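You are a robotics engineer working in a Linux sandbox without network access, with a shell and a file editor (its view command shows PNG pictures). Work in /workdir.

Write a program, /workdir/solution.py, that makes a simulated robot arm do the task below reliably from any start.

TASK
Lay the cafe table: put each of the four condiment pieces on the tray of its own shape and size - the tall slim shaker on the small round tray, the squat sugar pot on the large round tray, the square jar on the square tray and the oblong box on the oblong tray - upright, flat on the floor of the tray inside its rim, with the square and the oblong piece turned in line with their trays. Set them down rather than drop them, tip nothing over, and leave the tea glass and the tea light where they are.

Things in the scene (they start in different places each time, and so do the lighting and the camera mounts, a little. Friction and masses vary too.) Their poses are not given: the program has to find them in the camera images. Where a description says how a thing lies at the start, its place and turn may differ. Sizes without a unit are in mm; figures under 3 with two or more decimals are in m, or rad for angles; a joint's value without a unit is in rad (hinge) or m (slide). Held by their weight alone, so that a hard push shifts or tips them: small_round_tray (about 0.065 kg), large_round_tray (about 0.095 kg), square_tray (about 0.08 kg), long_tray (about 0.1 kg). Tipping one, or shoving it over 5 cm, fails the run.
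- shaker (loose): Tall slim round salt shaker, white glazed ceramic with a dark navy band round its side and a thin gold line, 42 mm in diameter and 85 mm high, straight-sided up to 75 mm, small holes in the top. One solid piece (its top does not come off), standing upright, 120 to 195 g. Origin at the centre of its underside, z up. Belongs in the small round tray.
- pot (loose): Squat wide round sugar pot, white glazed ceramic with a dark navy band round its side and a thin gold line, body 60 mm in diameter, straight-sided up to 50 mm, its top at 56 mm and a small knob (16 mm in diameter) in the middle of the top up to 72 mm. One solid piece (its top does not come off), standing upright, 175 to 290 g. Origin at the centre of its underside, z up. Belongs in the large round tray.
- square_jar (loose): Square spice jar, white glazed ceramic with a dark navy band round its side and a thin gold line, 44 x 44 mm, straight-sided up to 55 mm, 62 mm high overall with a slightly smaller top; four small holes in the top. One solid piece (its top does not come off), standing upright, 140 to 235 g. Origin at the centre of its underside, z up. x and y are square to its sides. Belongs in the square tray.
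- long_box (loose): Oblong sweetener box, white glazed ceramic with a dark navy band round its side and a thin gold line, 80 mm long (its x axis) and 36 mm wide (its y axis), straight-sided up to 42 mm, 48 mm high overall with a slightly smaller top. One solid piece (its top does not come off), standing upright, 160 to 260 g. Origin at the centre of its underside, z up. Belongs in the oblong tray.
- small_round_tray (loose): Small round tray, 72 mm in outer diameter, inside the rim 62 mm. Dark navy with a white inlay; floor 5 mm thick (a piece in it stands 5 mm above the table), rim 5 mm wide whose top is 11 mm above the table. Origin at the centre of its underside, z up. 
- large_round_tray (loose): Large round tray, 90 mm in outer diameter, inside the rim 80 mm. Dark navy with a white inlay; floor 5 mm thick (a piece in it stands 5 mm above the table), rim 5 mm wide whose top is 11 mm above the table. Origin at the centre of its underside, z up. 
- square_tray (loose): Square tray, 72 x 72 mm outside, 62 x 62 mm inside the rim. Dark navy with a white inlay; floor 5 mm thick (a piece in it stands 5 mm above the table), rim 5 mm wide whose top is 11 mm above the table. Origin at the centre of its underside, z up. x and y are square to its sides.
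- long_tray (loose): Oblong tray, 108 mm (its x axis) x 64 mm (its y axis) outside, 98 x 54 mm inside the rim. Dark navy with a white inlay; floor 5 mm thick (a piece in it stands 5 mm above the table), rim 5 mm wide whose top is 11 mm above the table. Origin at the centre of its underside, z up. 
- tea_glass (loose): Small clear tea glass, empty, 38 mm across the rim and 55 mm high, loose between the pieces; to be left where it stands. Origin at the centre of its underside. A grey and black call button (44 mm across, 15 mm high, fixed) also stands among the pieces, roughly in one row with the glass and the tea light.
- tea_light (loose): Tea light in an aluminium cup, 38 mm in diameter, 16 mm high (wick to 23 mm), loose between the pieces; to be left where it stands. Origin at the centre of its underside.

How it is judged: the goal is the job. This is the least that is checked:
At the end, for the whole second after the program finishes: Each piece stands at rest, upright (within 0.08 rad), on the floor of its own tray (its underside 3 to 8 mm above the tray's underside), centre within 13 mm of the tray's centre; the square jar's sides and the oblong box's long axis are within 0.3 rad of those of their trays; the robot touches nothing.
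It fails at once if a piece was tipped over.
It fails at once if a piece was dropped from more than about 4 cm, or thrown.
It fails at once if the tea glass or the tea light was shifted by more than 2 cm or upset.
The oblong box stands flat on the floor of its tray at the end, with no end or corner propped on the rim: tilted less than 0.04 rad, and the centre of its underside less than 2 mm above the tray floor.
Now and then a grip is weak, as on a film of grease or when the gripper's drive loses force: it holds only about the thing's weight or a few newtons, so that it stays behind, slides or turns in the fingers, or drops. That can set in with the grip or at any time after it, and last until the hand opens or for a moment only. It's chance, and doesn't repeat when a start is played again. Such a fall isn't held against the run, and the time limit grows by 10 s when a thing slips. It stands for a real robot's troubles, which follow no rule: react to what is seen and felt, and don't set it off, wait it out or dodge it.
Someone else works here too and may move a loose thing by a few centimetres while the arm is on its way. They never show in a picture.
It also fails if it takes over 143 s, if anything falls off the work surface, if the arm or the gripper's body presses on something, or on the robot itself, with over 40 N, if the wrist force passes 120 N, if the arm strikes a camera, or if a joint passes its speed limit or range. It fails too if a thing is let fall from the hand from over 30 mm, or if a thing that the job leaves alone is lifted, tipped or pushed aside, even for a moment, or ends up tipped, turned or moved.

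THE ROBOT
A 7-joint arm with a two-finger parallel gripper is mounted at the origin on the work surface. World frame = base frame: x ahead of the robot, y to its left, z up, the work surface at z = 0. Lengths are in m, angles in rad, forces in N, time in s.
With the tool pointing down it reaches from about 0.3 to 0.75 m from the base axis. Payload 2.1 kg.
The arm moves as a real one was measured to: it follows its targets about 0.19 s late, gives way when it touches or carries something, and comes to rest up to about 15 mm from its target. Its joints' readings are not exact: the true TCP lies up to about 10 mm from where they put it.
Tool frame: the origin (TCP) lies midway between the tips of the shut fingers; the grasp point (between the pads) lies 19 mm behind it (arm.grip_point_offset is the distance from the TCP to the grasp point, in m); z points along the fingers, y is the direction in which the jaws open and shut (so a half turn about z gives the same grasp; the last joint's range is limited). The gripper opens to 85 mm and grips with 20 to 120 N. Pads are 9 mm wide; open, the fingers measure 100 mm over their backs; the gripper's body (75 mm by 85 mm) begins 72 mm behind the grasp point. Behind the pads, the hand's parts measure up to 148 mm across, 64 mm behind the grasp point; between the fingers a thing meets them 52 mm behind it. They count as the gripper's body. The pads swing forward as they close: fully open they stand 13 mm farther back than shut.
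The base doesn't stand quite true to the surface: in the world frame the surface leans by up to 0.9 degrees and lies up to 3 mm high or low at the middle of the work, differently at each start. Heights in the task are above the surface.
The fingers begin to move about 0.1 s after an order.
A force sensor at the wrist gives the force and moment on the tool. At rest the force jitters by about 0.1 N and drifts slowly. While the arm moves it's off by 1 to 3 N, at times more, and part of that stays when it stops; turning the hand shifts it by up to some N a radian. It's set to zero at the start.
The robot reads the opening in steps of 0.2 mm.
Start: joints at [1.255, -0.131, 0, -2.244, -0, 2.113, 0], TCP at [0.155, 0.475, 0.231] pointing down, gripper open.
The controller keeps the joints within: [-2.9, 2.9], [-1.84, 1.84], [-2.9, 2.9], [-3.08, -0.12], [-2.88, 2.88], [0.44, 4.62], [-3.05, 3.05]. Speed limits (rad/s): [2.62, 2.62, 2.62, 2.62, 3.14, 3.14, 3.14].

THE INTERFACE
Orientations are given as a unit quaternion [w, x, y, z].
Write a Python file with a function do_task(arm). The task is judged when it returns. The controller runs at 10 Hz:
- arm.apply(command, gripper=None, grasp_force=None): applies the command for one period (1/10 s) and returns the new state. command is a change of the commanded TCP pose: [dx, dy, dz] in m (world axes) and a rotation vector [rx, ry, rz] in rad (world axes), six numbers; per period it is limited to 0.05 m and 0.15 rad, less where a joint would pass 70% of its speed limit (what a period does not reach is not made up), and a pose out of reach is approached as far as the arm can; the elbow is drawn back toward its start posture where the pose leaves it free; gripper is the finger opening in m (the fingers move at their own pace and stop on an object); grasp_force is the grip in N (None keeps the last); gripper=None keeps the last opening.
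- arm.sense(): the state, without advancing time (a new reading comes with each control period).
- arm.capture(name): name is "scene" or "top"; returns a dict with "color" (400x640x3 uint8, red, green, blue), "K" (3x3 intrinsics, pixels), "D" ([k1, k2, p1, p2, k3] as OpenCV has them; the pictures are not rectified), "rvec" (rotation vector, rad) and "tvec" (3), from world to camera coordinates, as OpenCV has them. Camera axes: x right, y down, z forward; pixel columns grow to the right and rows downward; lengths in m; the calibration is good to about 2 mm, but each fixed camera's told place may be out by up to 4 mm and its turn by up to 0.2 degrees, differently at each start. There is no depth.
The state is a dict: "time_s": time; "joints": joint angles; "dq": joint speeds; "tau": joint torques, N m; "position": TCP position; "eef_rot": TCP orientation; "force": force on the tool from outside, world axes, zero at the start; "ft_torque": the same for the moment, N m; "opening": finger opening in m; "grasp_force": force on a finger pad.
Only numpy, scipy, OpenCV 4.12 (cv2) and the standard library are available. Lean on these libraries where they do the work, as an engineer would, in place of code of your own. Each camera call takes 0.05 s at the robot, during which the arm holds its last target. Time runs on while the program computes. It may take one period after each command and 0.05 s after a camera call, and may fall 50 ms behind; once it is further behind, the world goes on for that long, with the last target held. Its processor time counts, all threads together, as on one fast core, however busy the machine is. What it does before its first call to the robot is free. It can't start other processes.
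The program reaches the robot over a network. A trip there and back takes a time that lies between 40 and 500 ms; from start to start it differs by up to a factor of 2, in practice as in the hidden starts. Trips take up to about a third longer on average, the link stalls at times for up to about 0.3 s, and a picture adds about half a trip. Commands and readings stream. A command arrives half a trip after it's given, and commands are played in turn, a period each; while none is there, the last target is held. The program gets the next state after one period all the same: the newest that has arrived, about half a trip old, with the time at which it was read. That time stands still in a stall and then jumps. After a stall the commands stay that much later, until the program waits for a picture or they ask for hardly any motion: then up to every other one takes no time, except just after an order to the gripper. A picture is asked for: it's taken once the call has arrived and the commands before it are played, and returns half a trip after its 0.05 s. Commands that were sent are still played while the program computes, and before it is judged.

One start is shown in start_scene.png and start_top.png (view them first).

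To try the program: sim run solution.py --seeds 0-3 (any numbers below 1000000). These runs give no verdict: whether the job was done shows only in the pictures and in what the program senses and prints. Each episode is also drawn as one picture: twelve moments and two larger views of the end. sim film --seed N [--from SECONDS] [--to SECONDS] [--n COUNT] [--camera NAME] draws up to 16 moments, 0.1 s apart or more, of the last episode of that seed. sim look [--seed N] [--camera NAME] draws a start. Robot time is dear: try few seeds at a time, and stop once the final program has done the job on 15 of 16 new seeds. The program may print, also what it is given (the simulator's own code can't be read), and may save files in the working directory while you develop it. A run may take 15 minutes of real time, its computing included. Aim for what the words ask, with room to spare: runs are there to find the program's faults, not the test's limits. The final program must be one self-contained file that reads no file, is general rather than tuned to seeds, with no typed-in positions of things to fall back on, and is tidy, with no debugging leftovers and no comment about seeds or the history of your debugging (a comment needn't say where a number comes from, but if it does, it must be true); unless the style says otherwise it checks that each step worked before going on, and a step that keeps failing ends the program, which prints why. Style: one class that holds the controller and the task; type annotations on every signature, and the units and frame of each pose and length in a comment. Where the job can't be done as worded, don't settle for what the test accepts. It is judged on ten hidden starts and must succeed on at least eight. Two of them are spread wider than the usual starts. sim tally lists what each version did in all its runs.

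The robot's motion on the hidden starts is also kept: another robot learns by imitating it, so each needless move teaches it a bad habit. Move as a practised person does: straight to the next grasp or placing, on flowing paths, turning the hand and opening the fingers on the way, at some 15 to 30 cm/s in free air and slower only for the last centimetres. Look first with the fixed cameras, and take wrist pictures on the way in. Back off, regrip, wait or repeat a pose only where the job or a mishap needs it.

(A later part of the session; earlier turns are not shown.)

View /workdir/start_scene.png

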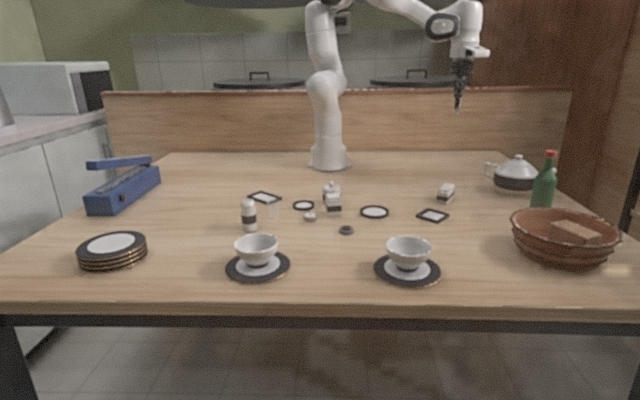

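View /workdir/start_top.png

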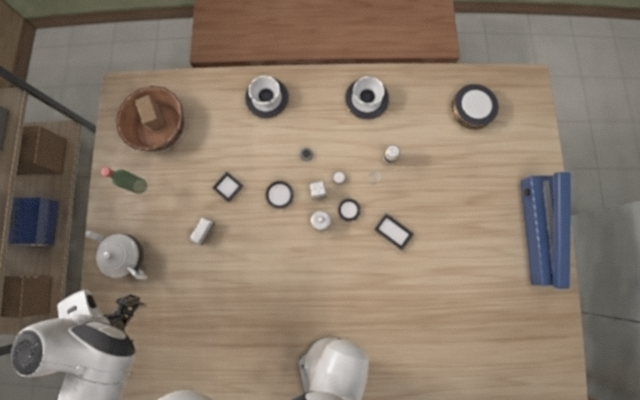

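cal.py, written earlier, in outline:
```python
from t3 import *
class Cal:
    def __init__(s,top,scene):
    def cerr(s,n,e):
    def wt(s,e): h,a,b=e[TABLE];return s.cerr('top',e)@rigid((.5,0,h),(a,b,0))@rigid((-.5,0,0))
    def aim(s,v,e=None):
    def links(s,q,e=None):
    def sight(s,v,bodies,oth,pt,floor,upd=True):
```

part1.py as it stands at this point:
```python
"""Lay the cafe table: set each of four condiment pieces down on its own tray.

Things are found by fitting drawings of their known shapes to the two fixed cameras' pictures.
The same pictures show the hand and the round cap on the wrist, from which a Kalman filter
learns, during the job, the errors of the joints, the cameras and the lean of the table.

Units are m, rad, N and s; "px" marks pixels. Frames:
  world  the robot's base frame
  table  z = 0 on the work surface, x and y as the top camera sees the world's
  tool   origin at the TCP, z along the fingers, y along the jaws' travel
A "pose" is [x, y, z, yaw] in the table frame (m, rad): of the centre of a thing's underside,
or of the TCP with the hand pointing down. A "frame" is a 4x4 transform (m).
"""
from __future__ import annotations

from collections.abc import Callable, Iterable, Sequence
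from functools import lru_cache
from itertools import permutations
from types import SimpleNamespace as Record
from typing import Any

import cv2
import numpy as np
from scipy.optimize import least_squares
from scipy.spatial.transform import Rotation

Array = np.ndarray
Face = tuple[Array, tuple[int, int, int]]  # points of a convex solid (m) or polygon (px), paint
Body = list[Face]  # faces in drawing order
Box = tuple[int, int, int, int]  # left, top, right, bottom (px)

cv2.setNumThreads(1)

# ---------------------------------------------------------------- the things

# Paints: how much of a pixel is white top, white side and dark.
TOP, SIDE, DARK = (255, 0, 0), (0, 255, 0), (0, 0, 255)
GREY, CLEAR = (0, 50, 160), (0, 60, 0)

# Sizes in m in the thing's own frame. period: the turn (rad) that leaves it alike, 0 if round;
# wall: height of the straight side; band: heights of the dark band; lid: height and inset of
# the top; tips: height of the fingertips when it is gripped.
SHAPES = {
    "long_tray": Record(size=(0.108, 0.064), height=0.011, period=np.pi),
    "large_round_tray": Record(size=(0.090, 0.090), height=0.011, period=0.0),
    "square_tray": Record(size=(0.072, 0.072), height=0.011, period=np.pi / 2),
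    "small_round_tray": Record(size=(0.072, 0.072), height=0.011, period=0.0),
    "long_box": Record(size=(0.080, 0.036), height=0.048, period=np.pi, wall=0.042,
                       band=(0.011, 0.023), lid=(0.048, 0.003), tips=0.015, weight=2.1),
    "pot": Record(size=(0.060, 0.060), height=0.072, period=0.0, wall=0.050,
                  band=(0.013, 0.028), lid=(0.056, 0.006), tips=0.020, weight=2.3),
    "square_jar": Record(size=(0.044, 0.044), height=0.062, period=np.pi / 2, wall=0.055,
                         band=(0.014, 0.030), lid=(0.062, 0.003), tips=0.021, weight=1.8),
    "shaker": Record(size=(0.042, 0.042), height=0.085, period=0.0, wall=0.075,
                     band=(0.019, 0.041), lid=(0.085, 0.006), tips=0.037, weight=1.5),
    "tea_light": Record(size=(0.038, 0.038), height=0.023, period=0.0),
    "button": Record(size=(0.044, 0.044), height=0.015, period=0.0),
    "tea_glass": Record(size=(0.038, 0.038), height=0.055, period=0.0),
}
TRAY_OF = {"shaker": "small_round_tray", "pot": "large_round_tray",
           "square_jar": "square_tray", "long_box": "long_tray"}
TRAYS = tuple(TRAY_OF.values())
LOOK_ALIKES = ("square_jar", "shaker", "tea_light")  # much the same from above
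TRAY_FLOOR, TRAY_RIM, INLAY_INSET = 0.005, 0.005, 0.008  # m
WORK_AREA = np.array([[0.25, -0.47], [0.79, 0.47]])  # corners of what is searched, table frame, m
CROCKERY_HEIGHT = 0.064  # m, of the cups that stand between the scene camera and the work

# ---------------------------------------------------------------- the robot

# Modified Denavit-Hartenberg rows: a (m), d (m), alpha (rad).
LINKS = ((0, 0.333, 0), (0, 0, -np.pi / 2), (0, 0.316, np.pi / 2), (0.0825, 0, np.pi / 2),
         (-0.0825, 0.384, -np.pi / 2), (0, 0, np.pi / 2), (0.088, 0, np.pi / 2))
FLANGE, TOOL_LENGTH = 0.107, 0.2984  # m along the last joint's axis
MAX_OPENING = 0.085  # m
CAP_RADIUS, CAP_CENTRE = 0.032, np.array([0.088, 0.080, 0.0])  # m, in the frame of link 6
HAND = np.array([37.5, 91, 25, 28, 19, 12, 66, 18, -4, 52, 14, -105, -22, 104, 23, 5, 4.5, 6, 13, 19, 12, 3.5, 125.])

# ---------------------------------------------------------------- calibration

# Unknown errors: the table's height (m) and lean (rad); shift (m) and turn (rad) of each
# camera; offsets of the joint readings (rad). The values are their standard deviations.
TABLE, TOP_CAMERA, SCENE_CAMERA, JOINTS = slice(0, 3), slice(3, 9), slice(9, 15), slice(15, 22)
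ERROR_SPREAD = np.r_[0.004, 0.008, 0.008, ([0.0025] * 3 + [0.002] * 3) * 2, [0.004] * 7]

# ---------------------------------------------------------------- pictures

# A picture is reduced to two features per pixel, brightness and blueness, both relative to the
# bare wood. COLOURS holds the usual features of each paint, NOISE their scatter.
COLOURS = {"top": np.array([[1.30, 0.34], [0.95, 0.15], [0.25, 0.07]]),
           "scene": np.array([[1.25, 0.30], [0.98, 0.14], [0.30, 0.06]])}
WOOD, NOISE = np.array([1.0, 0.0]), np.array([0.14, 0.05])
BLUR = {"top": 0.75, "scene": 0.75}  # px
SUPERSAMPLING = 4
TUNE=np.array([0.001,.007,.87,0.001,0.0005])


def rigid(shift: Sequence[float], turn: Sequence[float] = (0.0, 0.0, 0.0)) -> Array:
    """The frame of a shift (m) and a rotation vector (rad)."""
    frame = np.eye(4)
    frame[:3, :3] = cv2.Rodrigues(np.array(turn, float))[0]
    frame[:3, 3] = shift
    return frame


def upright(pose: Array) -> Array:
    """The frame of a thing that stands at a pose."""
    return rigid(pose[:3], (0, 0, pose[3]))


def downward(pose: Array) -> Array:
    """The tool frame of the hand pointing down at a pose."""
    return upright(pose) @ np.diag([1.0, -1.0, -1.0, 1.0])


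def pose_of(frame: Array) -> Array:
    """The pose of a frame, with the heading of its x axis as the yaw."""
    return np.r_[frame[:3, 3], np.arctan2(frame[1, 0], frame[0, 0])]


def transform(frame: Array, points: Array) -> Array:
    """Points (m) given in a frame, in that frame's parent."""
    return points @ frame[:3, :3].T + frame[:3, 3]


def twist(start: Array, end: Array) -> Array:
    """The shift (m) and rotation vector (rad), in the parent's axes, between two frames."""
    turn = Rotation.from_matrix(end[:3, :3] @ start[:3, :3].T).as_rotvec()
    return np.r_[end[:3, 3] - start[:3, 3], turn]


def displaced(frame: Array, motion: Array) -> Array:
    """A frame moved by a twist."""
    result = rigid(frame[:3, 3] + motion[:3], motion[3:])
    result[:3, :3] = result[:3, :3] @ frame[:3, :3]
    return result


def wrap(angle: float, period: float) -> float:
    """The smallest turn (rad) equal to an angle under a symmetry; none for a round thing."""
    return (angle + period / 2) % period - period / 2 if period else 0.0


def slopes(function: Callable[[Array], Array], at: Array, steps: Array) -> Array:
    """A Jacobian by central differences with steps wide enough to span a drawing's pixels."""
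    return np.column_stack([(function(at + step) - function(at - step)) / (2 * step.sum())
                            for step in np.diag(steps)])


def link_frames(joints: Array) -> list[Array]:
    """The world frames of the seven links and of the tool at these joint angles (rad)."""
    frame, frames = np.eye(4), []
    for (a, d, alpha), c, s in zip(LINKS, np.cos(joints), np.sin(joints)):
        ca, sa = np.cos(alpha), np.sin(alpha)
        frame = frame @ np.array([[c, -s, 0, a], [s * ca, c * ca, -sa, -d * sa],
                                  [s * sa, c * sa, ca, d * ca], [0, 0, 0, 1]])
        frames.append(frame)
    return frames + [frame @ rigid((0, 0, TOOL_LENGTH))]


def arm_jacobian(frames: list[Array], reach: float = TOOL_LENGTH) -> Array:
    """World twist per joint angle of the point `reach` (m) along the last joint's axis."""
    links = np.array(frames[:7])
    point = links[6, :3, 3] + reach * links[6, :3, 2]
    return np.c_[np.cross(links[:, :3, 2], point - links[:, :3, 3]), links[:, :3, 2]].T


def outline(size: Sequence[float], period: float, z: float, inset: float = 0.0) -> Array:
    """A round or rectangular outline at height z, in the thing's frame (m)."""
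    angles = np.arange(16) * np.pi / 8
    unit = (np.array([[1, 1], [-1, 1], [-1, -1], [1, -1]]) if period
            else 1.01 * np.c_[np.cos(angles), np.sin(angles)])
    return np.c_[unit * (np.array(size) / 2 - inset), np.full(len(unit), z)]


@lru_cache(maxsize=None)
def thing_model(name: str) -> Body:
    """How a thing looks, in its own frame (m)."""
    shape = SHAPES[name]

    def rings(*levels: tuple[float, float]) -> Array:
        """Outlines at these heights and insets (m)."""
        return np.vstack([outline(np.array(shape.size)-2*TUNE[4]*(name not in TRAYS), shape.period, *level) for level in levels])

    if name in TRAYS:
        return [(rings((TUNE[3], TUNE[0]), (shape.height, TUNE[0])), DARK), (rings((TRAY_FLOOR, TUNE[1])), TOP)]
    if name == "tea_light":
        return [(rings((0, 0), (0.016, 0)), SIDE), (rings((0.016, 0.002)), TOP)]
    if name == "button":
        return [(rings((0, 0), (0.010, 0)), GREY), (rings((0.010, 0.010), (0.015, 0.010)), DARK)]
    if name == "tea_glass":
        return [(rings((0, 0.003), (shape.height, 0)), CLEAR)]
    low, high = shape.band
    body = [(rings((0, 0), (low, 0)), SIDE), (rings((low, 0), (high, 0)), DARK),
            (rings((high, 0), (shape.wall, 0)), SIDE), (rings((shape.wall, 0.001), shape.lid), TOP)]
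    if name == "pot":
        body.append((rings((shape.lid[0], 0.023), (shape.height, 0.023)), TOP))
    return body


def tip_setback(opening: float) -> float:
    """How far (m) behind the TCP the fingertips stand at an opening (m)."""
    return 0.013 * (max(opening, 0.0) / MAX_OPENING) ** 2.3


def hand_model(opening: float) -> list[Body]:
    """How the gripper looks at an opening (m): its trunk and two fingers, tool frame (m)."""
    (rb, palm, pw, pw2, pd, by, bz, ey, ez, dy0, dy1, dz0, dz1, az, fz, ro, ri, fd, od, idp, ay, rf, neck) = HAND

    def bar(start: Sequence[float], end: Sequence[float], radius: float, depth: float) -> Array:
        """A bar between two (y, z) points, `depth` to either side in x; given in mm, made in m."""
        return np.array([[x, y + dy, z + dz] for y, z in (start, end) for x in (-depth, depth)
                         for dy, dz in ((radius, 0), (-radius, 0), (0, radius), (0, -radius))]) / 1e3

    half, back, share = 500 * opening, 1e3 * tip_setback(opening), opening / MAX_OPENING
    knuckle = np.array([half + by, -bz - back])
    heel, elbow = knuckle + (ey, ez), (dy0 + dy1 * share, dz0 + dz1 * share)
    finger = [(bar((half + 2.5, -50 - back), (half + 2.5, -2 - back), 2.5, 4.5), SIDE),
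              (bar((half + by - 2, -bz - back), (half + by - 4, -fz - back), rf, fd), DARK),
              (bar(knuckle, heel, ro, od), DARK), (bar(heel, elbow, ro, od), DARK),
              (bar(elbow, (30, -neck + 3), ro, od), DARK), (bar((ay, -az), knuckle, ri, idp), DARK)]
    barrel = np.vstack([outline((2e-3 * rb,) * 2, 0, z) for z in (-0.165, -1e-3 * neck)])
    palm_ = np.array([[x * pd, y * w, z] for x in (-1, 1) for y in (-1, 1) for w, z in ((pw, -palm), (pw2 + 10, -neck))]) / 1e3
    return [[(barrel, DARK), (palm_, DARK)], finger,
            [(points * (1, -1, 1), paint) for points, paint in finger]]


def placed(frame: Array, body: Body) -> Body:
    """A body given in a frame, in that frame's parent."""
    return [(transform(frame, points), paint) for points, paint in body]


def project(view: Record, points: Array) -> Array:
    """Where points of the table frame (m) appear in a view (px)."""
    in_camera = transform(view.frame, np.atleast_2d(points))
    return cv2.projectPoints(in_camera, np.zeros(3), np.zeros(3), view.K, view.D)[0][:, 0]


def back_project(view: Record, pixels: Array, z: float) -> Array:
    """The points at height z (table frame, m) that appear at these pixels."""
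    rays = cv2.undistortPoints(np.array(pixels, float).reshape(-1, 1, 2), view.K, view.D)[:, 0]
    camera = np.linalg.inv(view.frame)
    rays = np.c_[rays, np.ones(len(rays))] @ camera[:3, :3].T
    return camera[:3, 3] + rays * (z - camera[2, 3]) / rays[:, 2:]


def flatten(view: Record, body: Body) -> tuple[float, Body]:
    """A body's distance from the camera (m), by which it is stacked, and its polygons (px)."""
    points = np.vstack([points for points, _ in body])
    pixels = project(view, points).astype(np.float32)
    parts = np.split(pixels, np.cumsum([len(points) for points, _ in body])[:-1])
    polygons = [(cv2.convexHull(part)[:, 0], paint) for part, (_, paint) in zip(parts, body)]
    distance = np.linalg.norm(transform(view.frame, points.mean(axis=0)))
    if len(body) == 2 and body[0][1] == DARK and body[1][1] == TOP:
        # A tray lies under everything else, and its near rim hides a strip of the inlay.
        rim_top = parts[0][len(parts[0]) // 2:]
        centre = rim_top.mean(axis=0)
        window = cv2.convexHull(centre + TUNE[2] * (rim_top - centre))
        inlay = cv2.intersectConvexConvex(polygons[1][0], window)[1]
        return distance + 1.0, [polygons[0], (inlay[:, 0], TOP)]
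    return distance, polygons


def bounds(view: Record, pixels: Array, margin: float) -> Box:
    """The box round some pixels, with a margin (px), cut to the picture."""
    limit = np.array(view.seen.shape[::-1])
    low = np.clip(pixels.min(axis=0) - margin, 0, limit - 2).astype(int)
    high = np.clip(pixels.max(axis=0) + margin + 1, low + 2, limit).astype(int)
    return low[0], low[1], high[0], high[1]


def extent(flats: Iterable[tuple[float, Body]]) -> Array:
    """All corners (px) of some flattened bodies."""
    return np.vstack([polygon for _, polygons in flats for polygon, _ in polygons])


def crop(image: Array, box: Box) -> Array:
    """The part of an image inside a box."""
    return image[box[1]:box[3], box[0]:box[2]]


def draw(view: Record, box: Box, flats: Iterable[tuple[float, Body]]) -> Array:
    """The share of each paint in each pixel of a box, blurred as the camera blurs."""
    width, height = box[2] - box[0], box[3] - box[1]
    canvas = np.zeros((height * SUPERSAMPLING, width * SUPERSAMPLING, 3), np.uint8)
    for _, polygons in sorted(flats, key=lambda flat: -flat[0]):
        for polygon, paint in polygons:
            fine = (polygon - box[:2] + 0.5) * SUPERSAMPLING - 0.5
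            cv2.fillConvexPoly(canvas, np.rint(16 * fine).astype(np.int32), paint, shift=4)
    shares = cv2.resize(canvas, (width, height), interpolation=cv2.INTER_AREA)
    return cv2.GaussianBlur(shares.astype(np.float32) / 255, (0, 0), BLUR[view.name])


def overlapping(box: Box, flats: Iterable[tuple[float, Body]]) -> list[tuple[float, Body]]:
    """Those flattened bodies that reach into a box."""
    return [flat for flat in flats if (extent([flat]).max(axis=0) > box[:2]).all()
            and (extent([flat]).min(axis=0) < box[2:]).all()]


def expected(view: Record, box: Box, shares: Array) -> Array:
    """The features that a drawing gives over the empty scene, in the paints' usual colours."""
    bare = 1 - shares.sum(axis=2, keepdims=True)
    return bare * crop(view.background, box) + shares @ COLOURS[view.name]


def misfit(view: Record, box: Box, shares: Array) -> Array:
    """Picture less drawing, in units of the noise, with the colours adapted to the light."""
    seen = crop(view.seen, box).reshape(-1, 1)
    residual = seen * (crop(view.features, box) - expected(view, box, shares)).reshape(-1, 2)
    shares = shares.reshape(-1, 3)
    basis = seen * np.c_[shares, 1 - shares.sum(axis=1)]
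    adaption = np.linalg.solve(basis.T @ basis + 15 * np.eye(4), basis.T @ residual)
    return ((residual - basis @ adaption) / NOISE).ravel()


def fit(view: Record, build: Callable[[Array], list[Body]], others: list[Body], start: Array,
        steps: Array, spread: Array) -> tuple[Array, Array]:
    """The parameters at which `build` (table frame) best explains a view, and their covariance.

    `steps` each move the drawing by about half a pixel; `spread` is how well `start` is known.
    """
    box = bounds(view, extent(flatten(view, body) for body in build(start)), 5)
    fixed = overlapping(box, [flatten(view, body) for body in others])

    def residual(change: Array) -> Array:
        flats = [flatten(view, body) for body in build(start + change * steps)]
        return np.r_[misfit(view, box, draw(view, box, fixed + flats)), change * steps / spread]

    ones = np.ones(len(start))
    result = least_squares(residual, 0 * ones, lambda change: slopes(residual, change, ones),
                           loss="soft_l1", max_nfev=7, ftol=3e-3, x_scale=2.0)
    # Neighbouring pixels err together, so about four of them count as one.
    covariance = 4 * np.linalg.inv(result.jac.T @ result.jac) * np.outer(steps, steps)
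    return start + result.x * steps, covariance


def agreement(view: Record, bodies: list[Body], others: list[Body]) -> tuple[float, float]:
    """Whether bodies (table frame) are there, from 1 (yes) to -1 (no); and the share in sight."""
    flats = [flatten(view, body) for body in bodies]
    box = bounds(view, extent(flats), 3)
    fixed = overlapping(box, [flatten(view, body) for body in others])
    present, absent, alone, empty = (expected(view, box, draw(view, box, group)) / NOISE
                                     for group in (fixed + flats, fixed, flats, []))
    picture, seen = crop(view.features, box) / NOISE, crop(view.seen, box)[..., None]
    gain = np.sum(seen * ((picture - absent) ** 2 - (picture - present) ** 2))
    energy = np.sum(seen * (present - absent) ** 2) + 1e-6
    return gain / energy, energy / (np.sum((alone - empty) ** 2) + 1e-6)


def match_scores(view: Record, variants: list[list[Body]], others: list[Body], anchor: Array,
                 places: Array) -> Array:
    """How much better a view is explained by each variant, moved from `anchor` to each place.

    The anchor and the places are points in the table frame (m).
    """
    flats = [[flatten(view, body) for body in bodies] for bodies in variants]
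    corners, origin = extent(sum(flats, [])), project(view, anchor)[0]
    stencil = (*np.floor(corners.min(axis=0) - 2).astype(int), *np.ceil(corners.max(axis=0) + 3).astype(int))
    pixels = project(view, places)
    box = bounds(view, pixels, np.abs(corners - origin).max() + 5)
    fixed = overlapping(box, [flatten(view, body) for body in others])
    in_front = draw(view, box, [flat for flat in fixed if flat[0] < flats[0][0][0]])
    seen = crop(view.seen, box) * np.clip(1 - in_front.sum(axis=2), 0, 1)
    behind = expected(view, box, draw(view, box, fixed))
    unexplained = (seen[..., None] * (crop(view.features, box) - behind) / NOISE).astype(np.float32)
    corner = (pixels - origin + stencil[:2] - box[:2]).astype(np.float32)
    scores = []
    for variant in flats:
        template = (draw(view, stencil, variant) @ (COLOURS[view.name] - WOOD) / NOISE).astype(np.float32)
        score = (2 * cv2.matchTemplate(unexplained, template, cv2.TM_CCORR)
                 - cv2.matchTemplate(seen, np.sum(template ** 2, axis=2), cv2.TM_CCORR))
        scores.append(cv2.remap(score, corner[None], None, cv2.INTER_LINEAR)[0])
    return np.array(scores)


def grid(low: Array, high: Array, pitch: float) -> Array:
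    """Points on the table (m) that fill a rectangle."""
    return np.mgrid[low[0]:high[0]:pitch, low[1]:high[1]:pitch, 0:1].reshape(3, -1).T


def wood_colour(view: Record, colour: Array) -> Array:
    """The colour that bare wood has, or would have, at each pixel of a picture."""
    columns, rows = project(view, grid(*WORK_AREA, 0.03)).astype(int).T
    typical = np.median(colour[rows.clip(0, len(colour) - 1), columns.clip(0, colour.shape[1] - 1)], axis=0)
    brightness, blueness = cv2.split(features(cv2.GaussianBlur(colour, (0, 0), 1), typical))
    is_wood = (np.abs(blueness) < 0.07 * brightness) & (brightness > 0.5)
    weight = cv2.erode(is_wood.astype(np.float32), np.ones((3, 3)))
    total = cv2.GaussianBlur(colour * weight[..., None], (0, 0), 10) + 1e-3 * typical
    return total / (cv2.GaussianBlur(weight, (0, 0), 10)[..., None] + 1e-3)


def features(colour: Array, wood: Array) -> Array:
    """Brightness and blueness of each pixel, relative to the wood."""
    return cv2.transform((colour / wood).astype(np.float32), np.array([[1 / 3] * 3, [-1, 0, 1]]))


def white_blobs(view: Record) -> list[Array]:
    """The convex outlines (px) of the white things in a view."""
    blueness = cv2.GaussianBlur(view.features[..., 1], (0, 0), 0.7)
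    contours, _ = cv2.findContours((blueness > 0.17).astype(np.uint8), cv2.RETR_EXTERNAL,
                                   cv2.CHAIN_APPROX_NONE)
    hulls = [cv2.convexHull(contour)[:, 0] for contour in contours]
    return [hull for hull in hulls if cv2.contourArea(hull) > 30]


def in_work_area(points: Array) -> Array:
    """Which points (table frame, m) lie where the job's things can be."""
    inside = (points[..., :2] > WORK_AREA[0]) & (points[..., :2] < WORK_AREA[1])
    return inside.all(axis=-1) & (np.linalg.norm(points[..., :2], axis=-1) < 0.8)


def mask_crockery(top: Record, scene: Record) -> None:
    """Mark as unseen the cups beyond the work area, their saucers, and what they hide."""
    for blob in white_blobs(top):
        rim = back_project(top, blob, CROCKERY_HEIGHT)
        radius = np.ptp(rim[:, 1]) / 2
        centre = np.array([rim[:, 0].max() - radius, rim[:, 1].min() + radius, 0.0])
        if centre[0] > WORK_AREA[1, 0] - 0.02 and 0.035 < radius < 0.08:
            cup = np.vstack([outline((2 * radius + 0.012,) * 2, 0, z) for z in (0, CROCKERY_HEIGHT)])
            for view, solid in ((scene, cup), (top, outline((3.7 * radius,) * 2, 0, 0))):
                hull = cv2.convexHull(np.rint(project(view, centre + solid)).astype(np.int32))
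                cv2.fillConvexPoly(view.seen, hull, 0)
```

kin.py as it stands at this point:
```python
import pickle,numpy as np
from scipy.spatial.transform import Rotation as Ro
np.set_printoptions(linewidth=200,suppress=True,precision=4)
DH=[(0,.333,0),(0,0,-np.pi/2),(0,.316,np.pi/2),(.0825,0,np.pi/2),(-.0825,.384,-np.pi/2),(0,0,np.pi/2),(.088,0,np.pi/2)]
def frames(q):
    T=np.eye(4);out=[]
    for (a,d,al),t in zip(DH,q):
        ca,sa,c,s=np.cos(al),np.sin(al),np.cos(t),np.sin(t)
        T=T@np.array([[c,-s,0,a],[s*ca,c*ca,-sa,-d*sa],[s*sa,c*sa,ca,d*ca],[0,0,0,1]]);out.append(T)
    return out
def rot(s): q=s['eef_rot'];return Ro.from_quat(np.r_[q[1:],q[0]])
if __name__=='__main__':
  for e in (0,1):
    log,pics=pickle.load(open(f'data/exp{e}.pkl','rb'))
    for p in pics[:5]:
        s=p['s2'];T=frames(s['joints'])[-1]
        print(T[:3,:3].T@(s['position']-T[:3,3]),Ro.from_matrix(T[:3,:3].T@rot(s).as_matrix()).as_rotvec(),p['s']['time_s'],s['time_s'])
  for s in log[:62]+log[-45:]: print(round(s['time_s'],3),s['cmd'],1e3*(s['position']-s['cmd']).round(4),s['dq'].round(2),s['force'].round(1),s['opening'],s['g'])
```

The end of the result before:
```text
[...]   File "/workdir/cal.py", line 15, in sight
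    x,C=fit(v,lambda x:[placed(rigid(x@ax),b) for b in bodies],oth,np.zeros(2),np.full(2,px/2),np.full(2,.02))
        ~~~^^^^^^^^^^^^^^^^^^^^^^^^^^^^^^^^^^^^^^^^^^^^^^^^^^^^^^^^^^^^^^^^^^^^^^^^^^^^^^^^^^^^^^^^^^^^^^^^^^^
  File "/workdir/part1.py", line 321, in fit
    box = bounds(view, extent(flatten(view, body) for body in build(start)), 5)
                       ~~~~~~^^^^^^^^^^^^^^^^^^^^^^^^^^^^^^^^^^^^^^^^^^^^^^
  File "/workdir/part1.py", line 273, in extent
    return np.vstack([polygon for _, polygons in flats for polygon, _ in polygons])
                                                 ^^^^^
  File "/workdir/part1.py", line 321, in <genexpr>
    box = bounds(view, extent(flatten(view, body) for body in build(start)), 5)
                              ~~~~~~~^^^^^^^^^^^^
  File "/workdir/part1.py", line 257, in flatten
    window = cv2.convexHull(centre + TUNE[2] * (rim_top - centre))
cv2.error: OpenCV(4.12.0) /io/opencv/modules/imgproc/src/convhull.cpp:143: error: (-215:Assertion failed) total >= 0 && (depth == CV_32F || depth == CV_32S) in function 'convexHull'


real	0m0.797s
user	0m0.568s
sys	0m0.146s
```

```bash
cd /workdir; sed -i 's/centre + TUNE\[2\] \*/centre + float(TUNE[2]) */' part1.py; time OPENBLAS_NUM_THREADS=1 python tune.py
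```

```text
top [[1.19, 0.3], [0.96, 0.1], [0.18, -0.02]] [0.1075 0.0324]
scene [[1.16, 0.24], [0.87, 0.08], [0.42, 0.0]] [0.1179 0.04  ]
45487.78918685202 [0.0015 0.009  0.8772 0.0015 0.0011 1.2605 0.9272 0.023  0.0449 0.004  0.0153 0.0328 0.0046 0.0166 0.0337 0.0022 0.0124 0.0263 0.0014]
top [[1.27, 0.33], [0.97, 0.08], [0.08, -0.01]] [0.0807 0.0253]
scene [[1.2, 0.25], [0.93, 0.09], [0.37, 0.0]] [0.1024 0.0382]
42454.22735599093 [0.0018 0.009  0.9288 0.0012 0.0011 1.2809 0.8391 0.0258 0.047  0.0031 0.0162 0.0327 0.0023 0.0191 0.0344 0.0017 0.0133 0.0254 0.0009]
top [[1.28, 0.33], [0.94, 0.07], [0.05, -0.01]] [0.0811 0.0253]
scene [[1.18, 0.24], [0.93, 0.09], [0.35, -0.0]] [0.0974 0.0372]
41343.82268504286 [0.0019 0.0091 0.9502 0.0007 0.0012 1.2808 0.8351 0.0253 0.0464 0.0029 0.0158 0.0321 0.0017 0.0188 0.0339 0.0014 0.013  0.0247 0.0006]
top [[1.28, 0.33], [0.94, 0.07], [0.05, -0.01]] [0.0811 0.0253]
scene [[1.18, 0.24], [0.93, 0.09], [0.35, -0.01]] [0.0973 0.037 ]
41179.77930796574 [0.002  0.0091 0.9684 0.0006 0.0014 1.2752 0.8276 0.025  0.0462 0.0027 0.0153 0.0317 0.0009 0.0183 0.0337 0.0012 0.0124 0.0245 0.0005]
long_tray [-0.0647 -0.0796] [0.5107 0.3255]
tea_light [-0.3119 -0.477 ] [0.6775 0.7017]
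long_box [ 0.376  -0.4709] [1.4769 0.7115]
pot [-0.7191  0.0719] [0.8218 0.6017]
small_round_tray [-0.1602 -0.1611] [0.4335 0.209 ]
square_jar [-0.1621 -0.3124] [1.2485 0.6043]
large_round_tray [-0.2876 -0.0188] [0.3673 0.3103]
shaker [-0.6789 -0.4877] [1.0632 0.4813]
square_tray [-0.2397 -0.1833] [0.312  0.3448]

real	1m6.532s
user	1m3.173s
sys	0m2.942s
```

```bash
cd /workdir; python - <<'E'
s=open('part1.py').read()
s=s.replace("TUNE=np.array([0.001,.007,.87,0.001,0.0005])","TUNE=np.array([0.002,.009,.95,0.0006,0.0012])")
s=s.replace("band=(0.011, 0.023), lid=(0.048, 0.003)","band=(0.0127, 0.0248), lid=(0.048, 0.001)").replace("band=(0.013, 0.028), lid=(0.056, 0.006)","band=(0.0156, 0.0318), lid=(0.056, 0.002)")
s=s.replace("band=(0.014, 0.030), lid=(0.062, 0.003)","band=(0.0185, 0.0338), lid=(0.062, 0.0015)").replace("band=(0.019, 0.041), lid=(0.085, 0.006)","band=(0.0252, 0.0464), lid=(0.085, 0.003)")
s=s.replace("[[1.30, 0.34], [0.95, 0.15], [0.25, 0.07]]","[[1.28, 0.33], [0.94, 0.07], [0.06, 0.0]]").replace("[[1.25, 0.30], [0.98, 0.14], [0.30, 0.06]]","[[1.18, 0.24], [0.93, 0.09], [0.35, 0.0]]")
s=s.replace('{"top": 0.75, "scene": 0.75}','{"top": 1.27, "scene": 0.83}')
open('part1.py','w').write(s)
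E
cat > tuneh.py <<'E'
from cal import *
items=[];caps=[]
for e in (0,1):
    log,pics=pickle.load(open(f'data/exp{e}.pkl','rb'));c,v,s,P=load(pics[0],None)
    for p in pics[1:]:
        w=c.aim(mk(p['scene'],'scene',s));F=c.links(p['s2']['joints']);items.append([w,F[7],p['s2']['opening'],np.zeros(2)])
        caps.append((c.aim(mk(p['top'],'top',v)),F,p['top']['color'],e))
def bodies(F,o): return [placed(F,b) for b in hand_model(o)]
def sh(w,F,o,x): return [placed(rigid(x@w.frame[:2,:3]),b) for b in bodies(F,o)]
def boxof(w,F,o): return bounds(w,project(w,transform(F,np.array([[x,y,z] for x in (-.04,.04) for y in (-.075,.075) for z in (-.14,0.)]))),2)
H0=HAND.copy()
for it in range(4):
    for I in items:
        w,F,o,x=I;I[3]=fit(w,lambda x:sh(w,F,o,x),[],x,np.full(2,.0015),np.full(2,.02))[0]
    x0=HAND.copy()
    def res(z):
        HAND[:]=x0+z*1.5;return np.r_[np.concatenate([misfit(w,b,draw(w,b,[flatten(w,k) for k in sh(w,F,o,x)])) for w,F,o,x in items for b in [boxof(w,F,o)]]),(HAND-H0)]
    r=least_squares(res,0*x0,lambda z:slopes(res,z,np.ones(len(x0))),loss='soft_l1',max_nfev=6,x_scale=2);HAND[:]=x0+r.x*1.5;print(r.cost,HAND.round(1).tolist())
print(np.array([I[3] for I in items]).T*1e3)
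R=[]
for w,F,o,x in items:
    u=project(w,transform(F,np.array([0,0,-.07])))[0].astype(int);b=(u[0]-33,u[1]-33,u[0]+33,u[1]+33)
    R.append(np.vstack([crop(w.features,b)[...,0],expected(w,b,draw(w,b,[flatten(w,k) for k in sh(w,F,o,x)]))[...,0]]))
cv2.imwrite('a.png',cv2.resize((np.vstack([np.hstack(R[:8]),np.hstack(R[8:])])*170).clip(0,255).astype(np.uint8),None,fx=3.5,fy=3.5,interpolation=cv2.INTER_CUBIC))
R=[]
for w,F,col,e in caps:
    u=project(w,transform(F[5],CAP_CENTRE))[0];im=cv2.resize(cv2.getRectSubPix(col,(61,61),tuple(map(float,u))),None,fx=4,fy=4,interpolation=cv2.INTER_CUBIC)
    for q in project(w,transform(F[5],CAP_CENTRE+outline((2*CAP_RADIUS,)*2,0,0)[:,[0,2,1]])): cv2.circle(im,tuple(((q-u)*4+121.5).round().astype(int)),1,(255,0,0),-1)
    R.append(im)
cv2.imwrite('b.png',np.vstack([np.hstack(R[i*4:i*4+4]) for i in range(4)])[...,::-1])
E
time OPENBLAS_NUM_THREADS=1 python tuneh.py
```

View /workdir/a.png

View /workdir/b.png

```text
9 [4682. 4826. 3305. 2553. 4682.  748.  341.  332.  332.]
9 [5399. 3966. 3356. 2500. 5156. 1435.  458.  277.  277.]
21339.47798765997 [35.2, 89.9, 24.2, 31.9, 11.1, 12.5, 55.6, 13.0, -9.8, 53.0, 9.8, -96.9, -24.1, 118.5, 20.7, 5.4, 5.7, 6.9, 10.7, 14.6, 6.9, 1.4, 127.1]
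21350.294035979434 [35.3, 88.3, 23.0, 32.3, 11.3, 12.6, 52.8, 12.9, -10.9, 53.0, 9.6, -95.2, -23.3, 123.8, 18.1, 5.4, 5.6, 6.8, 10.6, 14.5, 3.2, 1.3, 125.3]
21277.72656016254 [35.2, 85.9, 23.1, 32.8, 9.5, 12.6, 51.1, 12.9, -10.7, 53.3, 9.2, -93.9, -22.1, 117.3, 15.7, 5.5, 5.5, 6.5, 10.6, 14.6, 6.4, 1.4, 123.8]
21217.897599485124 [35.2, 84.5, 23.2, 33.0, 10.5, 12.6, 49.2, 12.9, -10.9, 53.5, 9.1, -91.9, -22.4, 117.3, 13.9, 5.5, 5.5, 6.3, 10.5, 14.3, 5.3, 1.4, 122.8]
[[  3.7026   6.2172   7.3898   5.8294   7.6474   7.6484   7.3612   6.5855   3.5232   5.4054   5.0713   2.9521   5.0369   6.0307   4.9641   4.853 ]
 [ -7.4865 -18.5112  -1.5322 -12.2222  -2.7232 -11.603   -1.0756  -2.9721 -15.3245 -22.7692  -7.231  -19.8213 -10.6415 -13.8313  -9.2765  -9.5726]]

real	0m26.726s
user	0m25.945s
sys	0m0.566s
```

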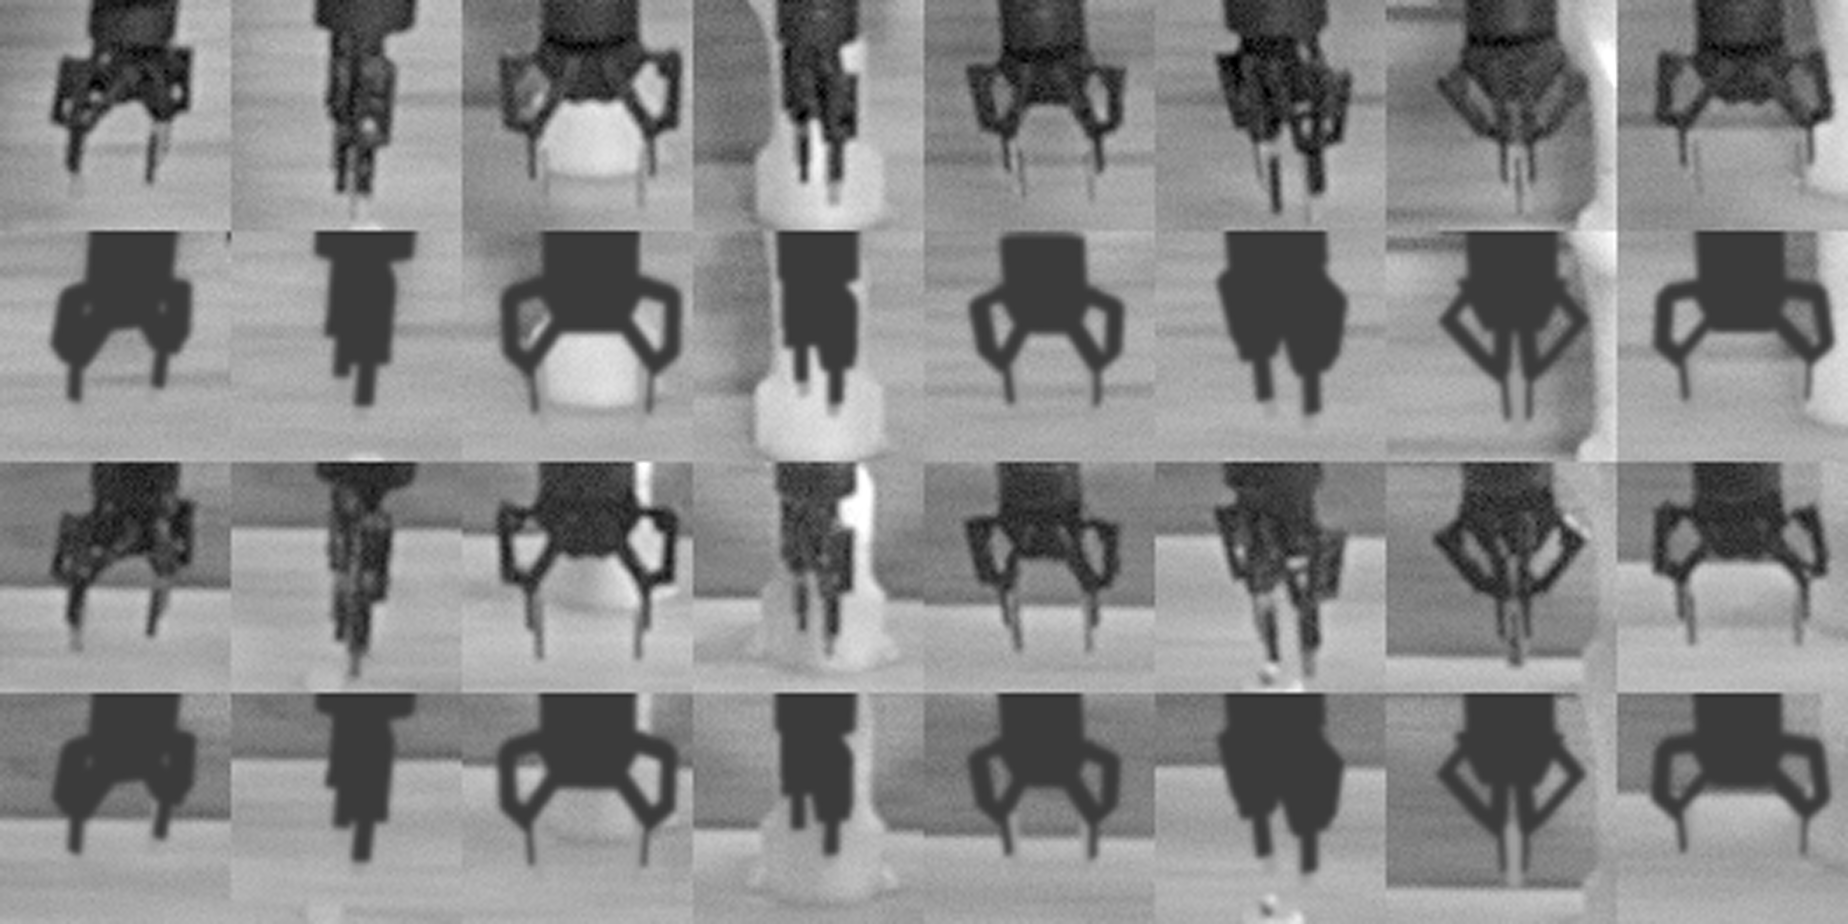

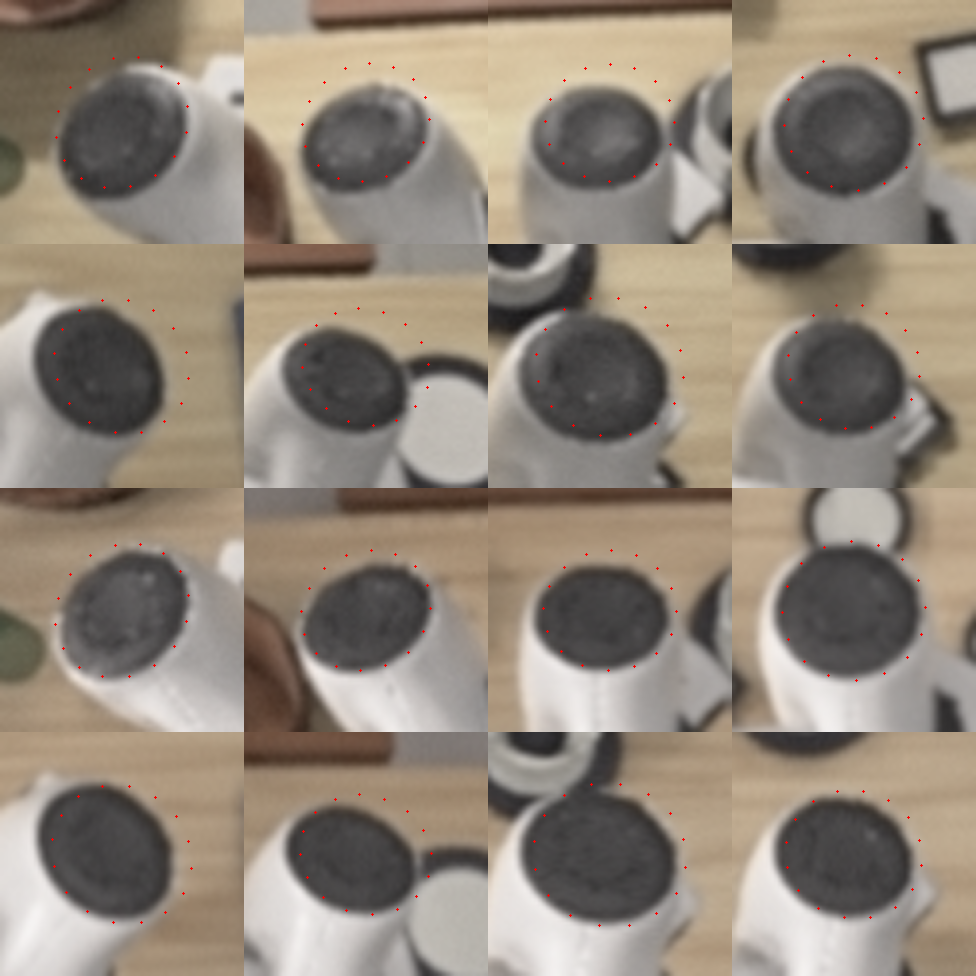

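```bash
cd /workdir; python - <<'E'
s=open('part1.py').read()
s=s.replace("(-0.165, -1e-3 * neck)","(-0.19, -1e-3 * neck)")
s=s.replace("steps: Array, spread: Array) -> tuple[Array, Array]:","steps: Array, spread: Array, box: Box | None = None) -> tuple[Array, Array]:")
s=s.replace("    box = bounds(view, extent(flatten(view, body) for body in build(start)), 5)","    box = box or bounds(view, extent(flatten(view, body) for body in build(start)), 5)")
s=s.replace("CAP_RADIUS, CAP_CENTRE = 0.032, np.array([0.088, 0.080, 0.0])  # m, in the frame of link 6","CAP=np.array([.088,.075,.032,.032,.25])")
s+='''

def cap_rim() -> Array:
    """The edge of the dark cap on the wrist, in the frame of link 6 (m)."""
    angles = np.arange(32) * np.pi / 16
    disc = np.c_[CAP[2] * np.cos(angles), 0 * angles, CAP[3] * np.sin(angles)]
    return transform(rigid((CAP[0], CAP[1], 0), (0, 0, -CAP[4])), disc)


def find_dark_disc(view: Record, rim: Array) -> tuple[Array, float]:
    """The shift (px) that lays a rim (px) on a dark disc's edge, and the contrast across it."""
    outward = (rim - rim.mean(axis=0)) / np.linalg.norm(rim - rim.mean(axis=0), axis=1)[:, None]
    best = np.zeros(2)
    for pitch in (1.0, 0.125):
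        shifts = best + pitch * np.mgrid[-8:9, -8:9].reshape(2, -1).T
        inner, outer = (cv2.remap(view.grey, (shifts[:, None] + rim + side * outward).astype(np.float32),
                                  None, cv2.INTER_CUBIC) for side in (-1.0, 1.0))
        contrast = np.tanh(2 * (outer - inner) / (outer + inner + 1)).mean(axis=1)
        best = shifts[contrast.argmax()]
    return best, contrast.max()
'''
open('part1.py','w').write(s)
s=open('tuneh.py').read()
s=s.replace("I[3]=fit(w,lambda x:sh(w,F,o,x),[],x,np.full(2,.0015),np.full(2,.02))[0]","I[3]=fit(w,lambda x:sh(w,F,o,x),[],x,np.full(2,.0015),np.full(2,.02),boxof(w,F,o))[0]")
s=s.replace("range(4):\n    for I","range(6):\n    for I").replace("(HAND-H0)]","(HAND-H0),300*(HAND[1]-91)]")
s=s[:s.index("R=[]\nfor w,F,col")]+'''
from scipy.optimize import minimize
for w,F,col,e in caps: w.grey=col.astype(np.float32).mean(2)
def f(x):
    CAP[2:]=x*[.001,.001,.05];return -np.mean([find_dark_disc(w,project(w,transform(F[5],cap_rim())))[1] for w,F,col,e in caps])
r=minimize(f,[32,32,5],method='Nelder-Mead',options=dict(maxfev=120));f(r.x);print(CAP,r.fun)
R=[]
for w,F,col,e in caps:
    rim=project(w,transform(F[5],cap_rim()));d,k=find_dark_disc(w,rim);print(d,k);u=rim.mean(0);im=cv2.resize(cv2.getRectSubPix(col,(61,61),tuple(map(float,u))),None,fx=4,fy=4,interpolation=cv2.INTER_CUBIC)
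    for q in rim+d: cv2.circle(im,tuple(((q-u)*4+121.5).round().astype(int)),1,(255,0,0),-1)
    R.append(im)
cv2.imwrite('b.png',np.vstack([np.hstack(R[i*4:i*4+4]) for i in range(4)])[...,::-1])
'''
open('tuneh.py','w').write(s)
E
time OPENBLAS_NUM_THREADS=1 python tuneh.py
```

View /workdir/a.png

View /workdir/b.png

```text
9 [4682. 4826. 3305. 2553. 4682.  748.  341.  332.  332.]
9 [5399. 3966. 3356. 2500. 5156. 1435.  458.  277.  277.]
20348.436437629884 [34.6, 91.0, 24.8, 32.7, 9.5, 12.2, 59.6, 13.3, -8.2, 54.2, 8.4, -101.1, -22.3, 116.7, 22.7, 5.3, 6.3, 5.8, 10.8, 11.5, 6.4, 1.6, 130.6]
20137.10146379369 [34.6, 91.0, 25.1, 32.5, 9.0, 12.2, 59.0, 13.0, -8.7, 53.5, 9.0, -99.9, -22.9, 119.3, 22.4, 5.4, 6.0, 5.6, 10.6, 11.7, 5.3, 1.6, 132.0]
20111.138286908354 [34.6, 91.0, 25.1, 32.5, 9.0, 12.2, 59.0, 13.0, -8.7, 53.5, 9.0, -99.9, -22.9, 119.3, 22.4, 5.4, 6.0, 5.6, 10.6, 11.7, 5.3, 1.6, 132.0]
20102.975882788018 [34.6, 91.0, 25.1, 32.5, 9.0, 12.2, 59.0, 13.0, -8.7, 53.5, 9.0, -99.9, -22.9, 119.3, 22.4, 5.4, 6.0, 5.6, 10.6, 11.7, 5.3, 1.6, 132.0]
20101.272974456035 [34.6, 91.0, 25.1, 32.5, 9.0, 12.2, 59.0, 13.0, -8.7, 53.5, 9.0, -99.9, -22.9, 119.3, 22.4, 5.4, 6.0, 5.6, 10.6, 11.7, 5.3, 1.6, 132.0]
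20100.954283154464 [34.6, 91.0, 25.1, 32.5, 9.0, 12.2, 59.0, 13.0, -8.7, 53.5, 9.0, -99.9, -22.9, 119.3, 22.4, 5.4, 6.0, 5.6, 10.6, 11.7, 5.3, 1.6, 132.0]
[[ 2.621   5.4207  7.391   5.872   8.245   9.6745  7.5781  6.5828  1.9883  4.2098  5.21    3.0352  5.8858  7.2885  4.979   5.213 ]
 [ 2.2693 -5.8382  5.0233  1.6065  5.6956  6.5489  4.4954  4.2076 -3.6388 -6.5275 -0.5294 -4.4296 -1.1301  0.5111 -1.3846 -2.1947]]
[0.088  0.075  0.0334 0.0323 0.2488] -0.567649245262146
[-1.    2.75] 0.45144123
[-1.125  3.   ] 0.47875583
[-3.375  2.5  ] 0.5027851
[-2.625  1.375] 0.5391964
[-4.625  0.5  ] 0.6242541
[-4.5    2.375] 0.57694143
[-3.75  2.  ] 0.53929865
[-3.375  1.75 ] 0.5381098
[-0.875  0.375] 0.49604392
[-0.625  0.625] 0.56645703
[-2.125  0.375] 0.63207614
[-1.75  -0.625] 0.61082363
[-3.  -1.5] 0.64214087
[-2.875  0.125] 0.62731105
[-2.375 -0.5  ] 0.60544205
[-2.125 -0.375] 0.6513103

real	0m22.899s
user	0m22.189s
sys	0m0.485s
```

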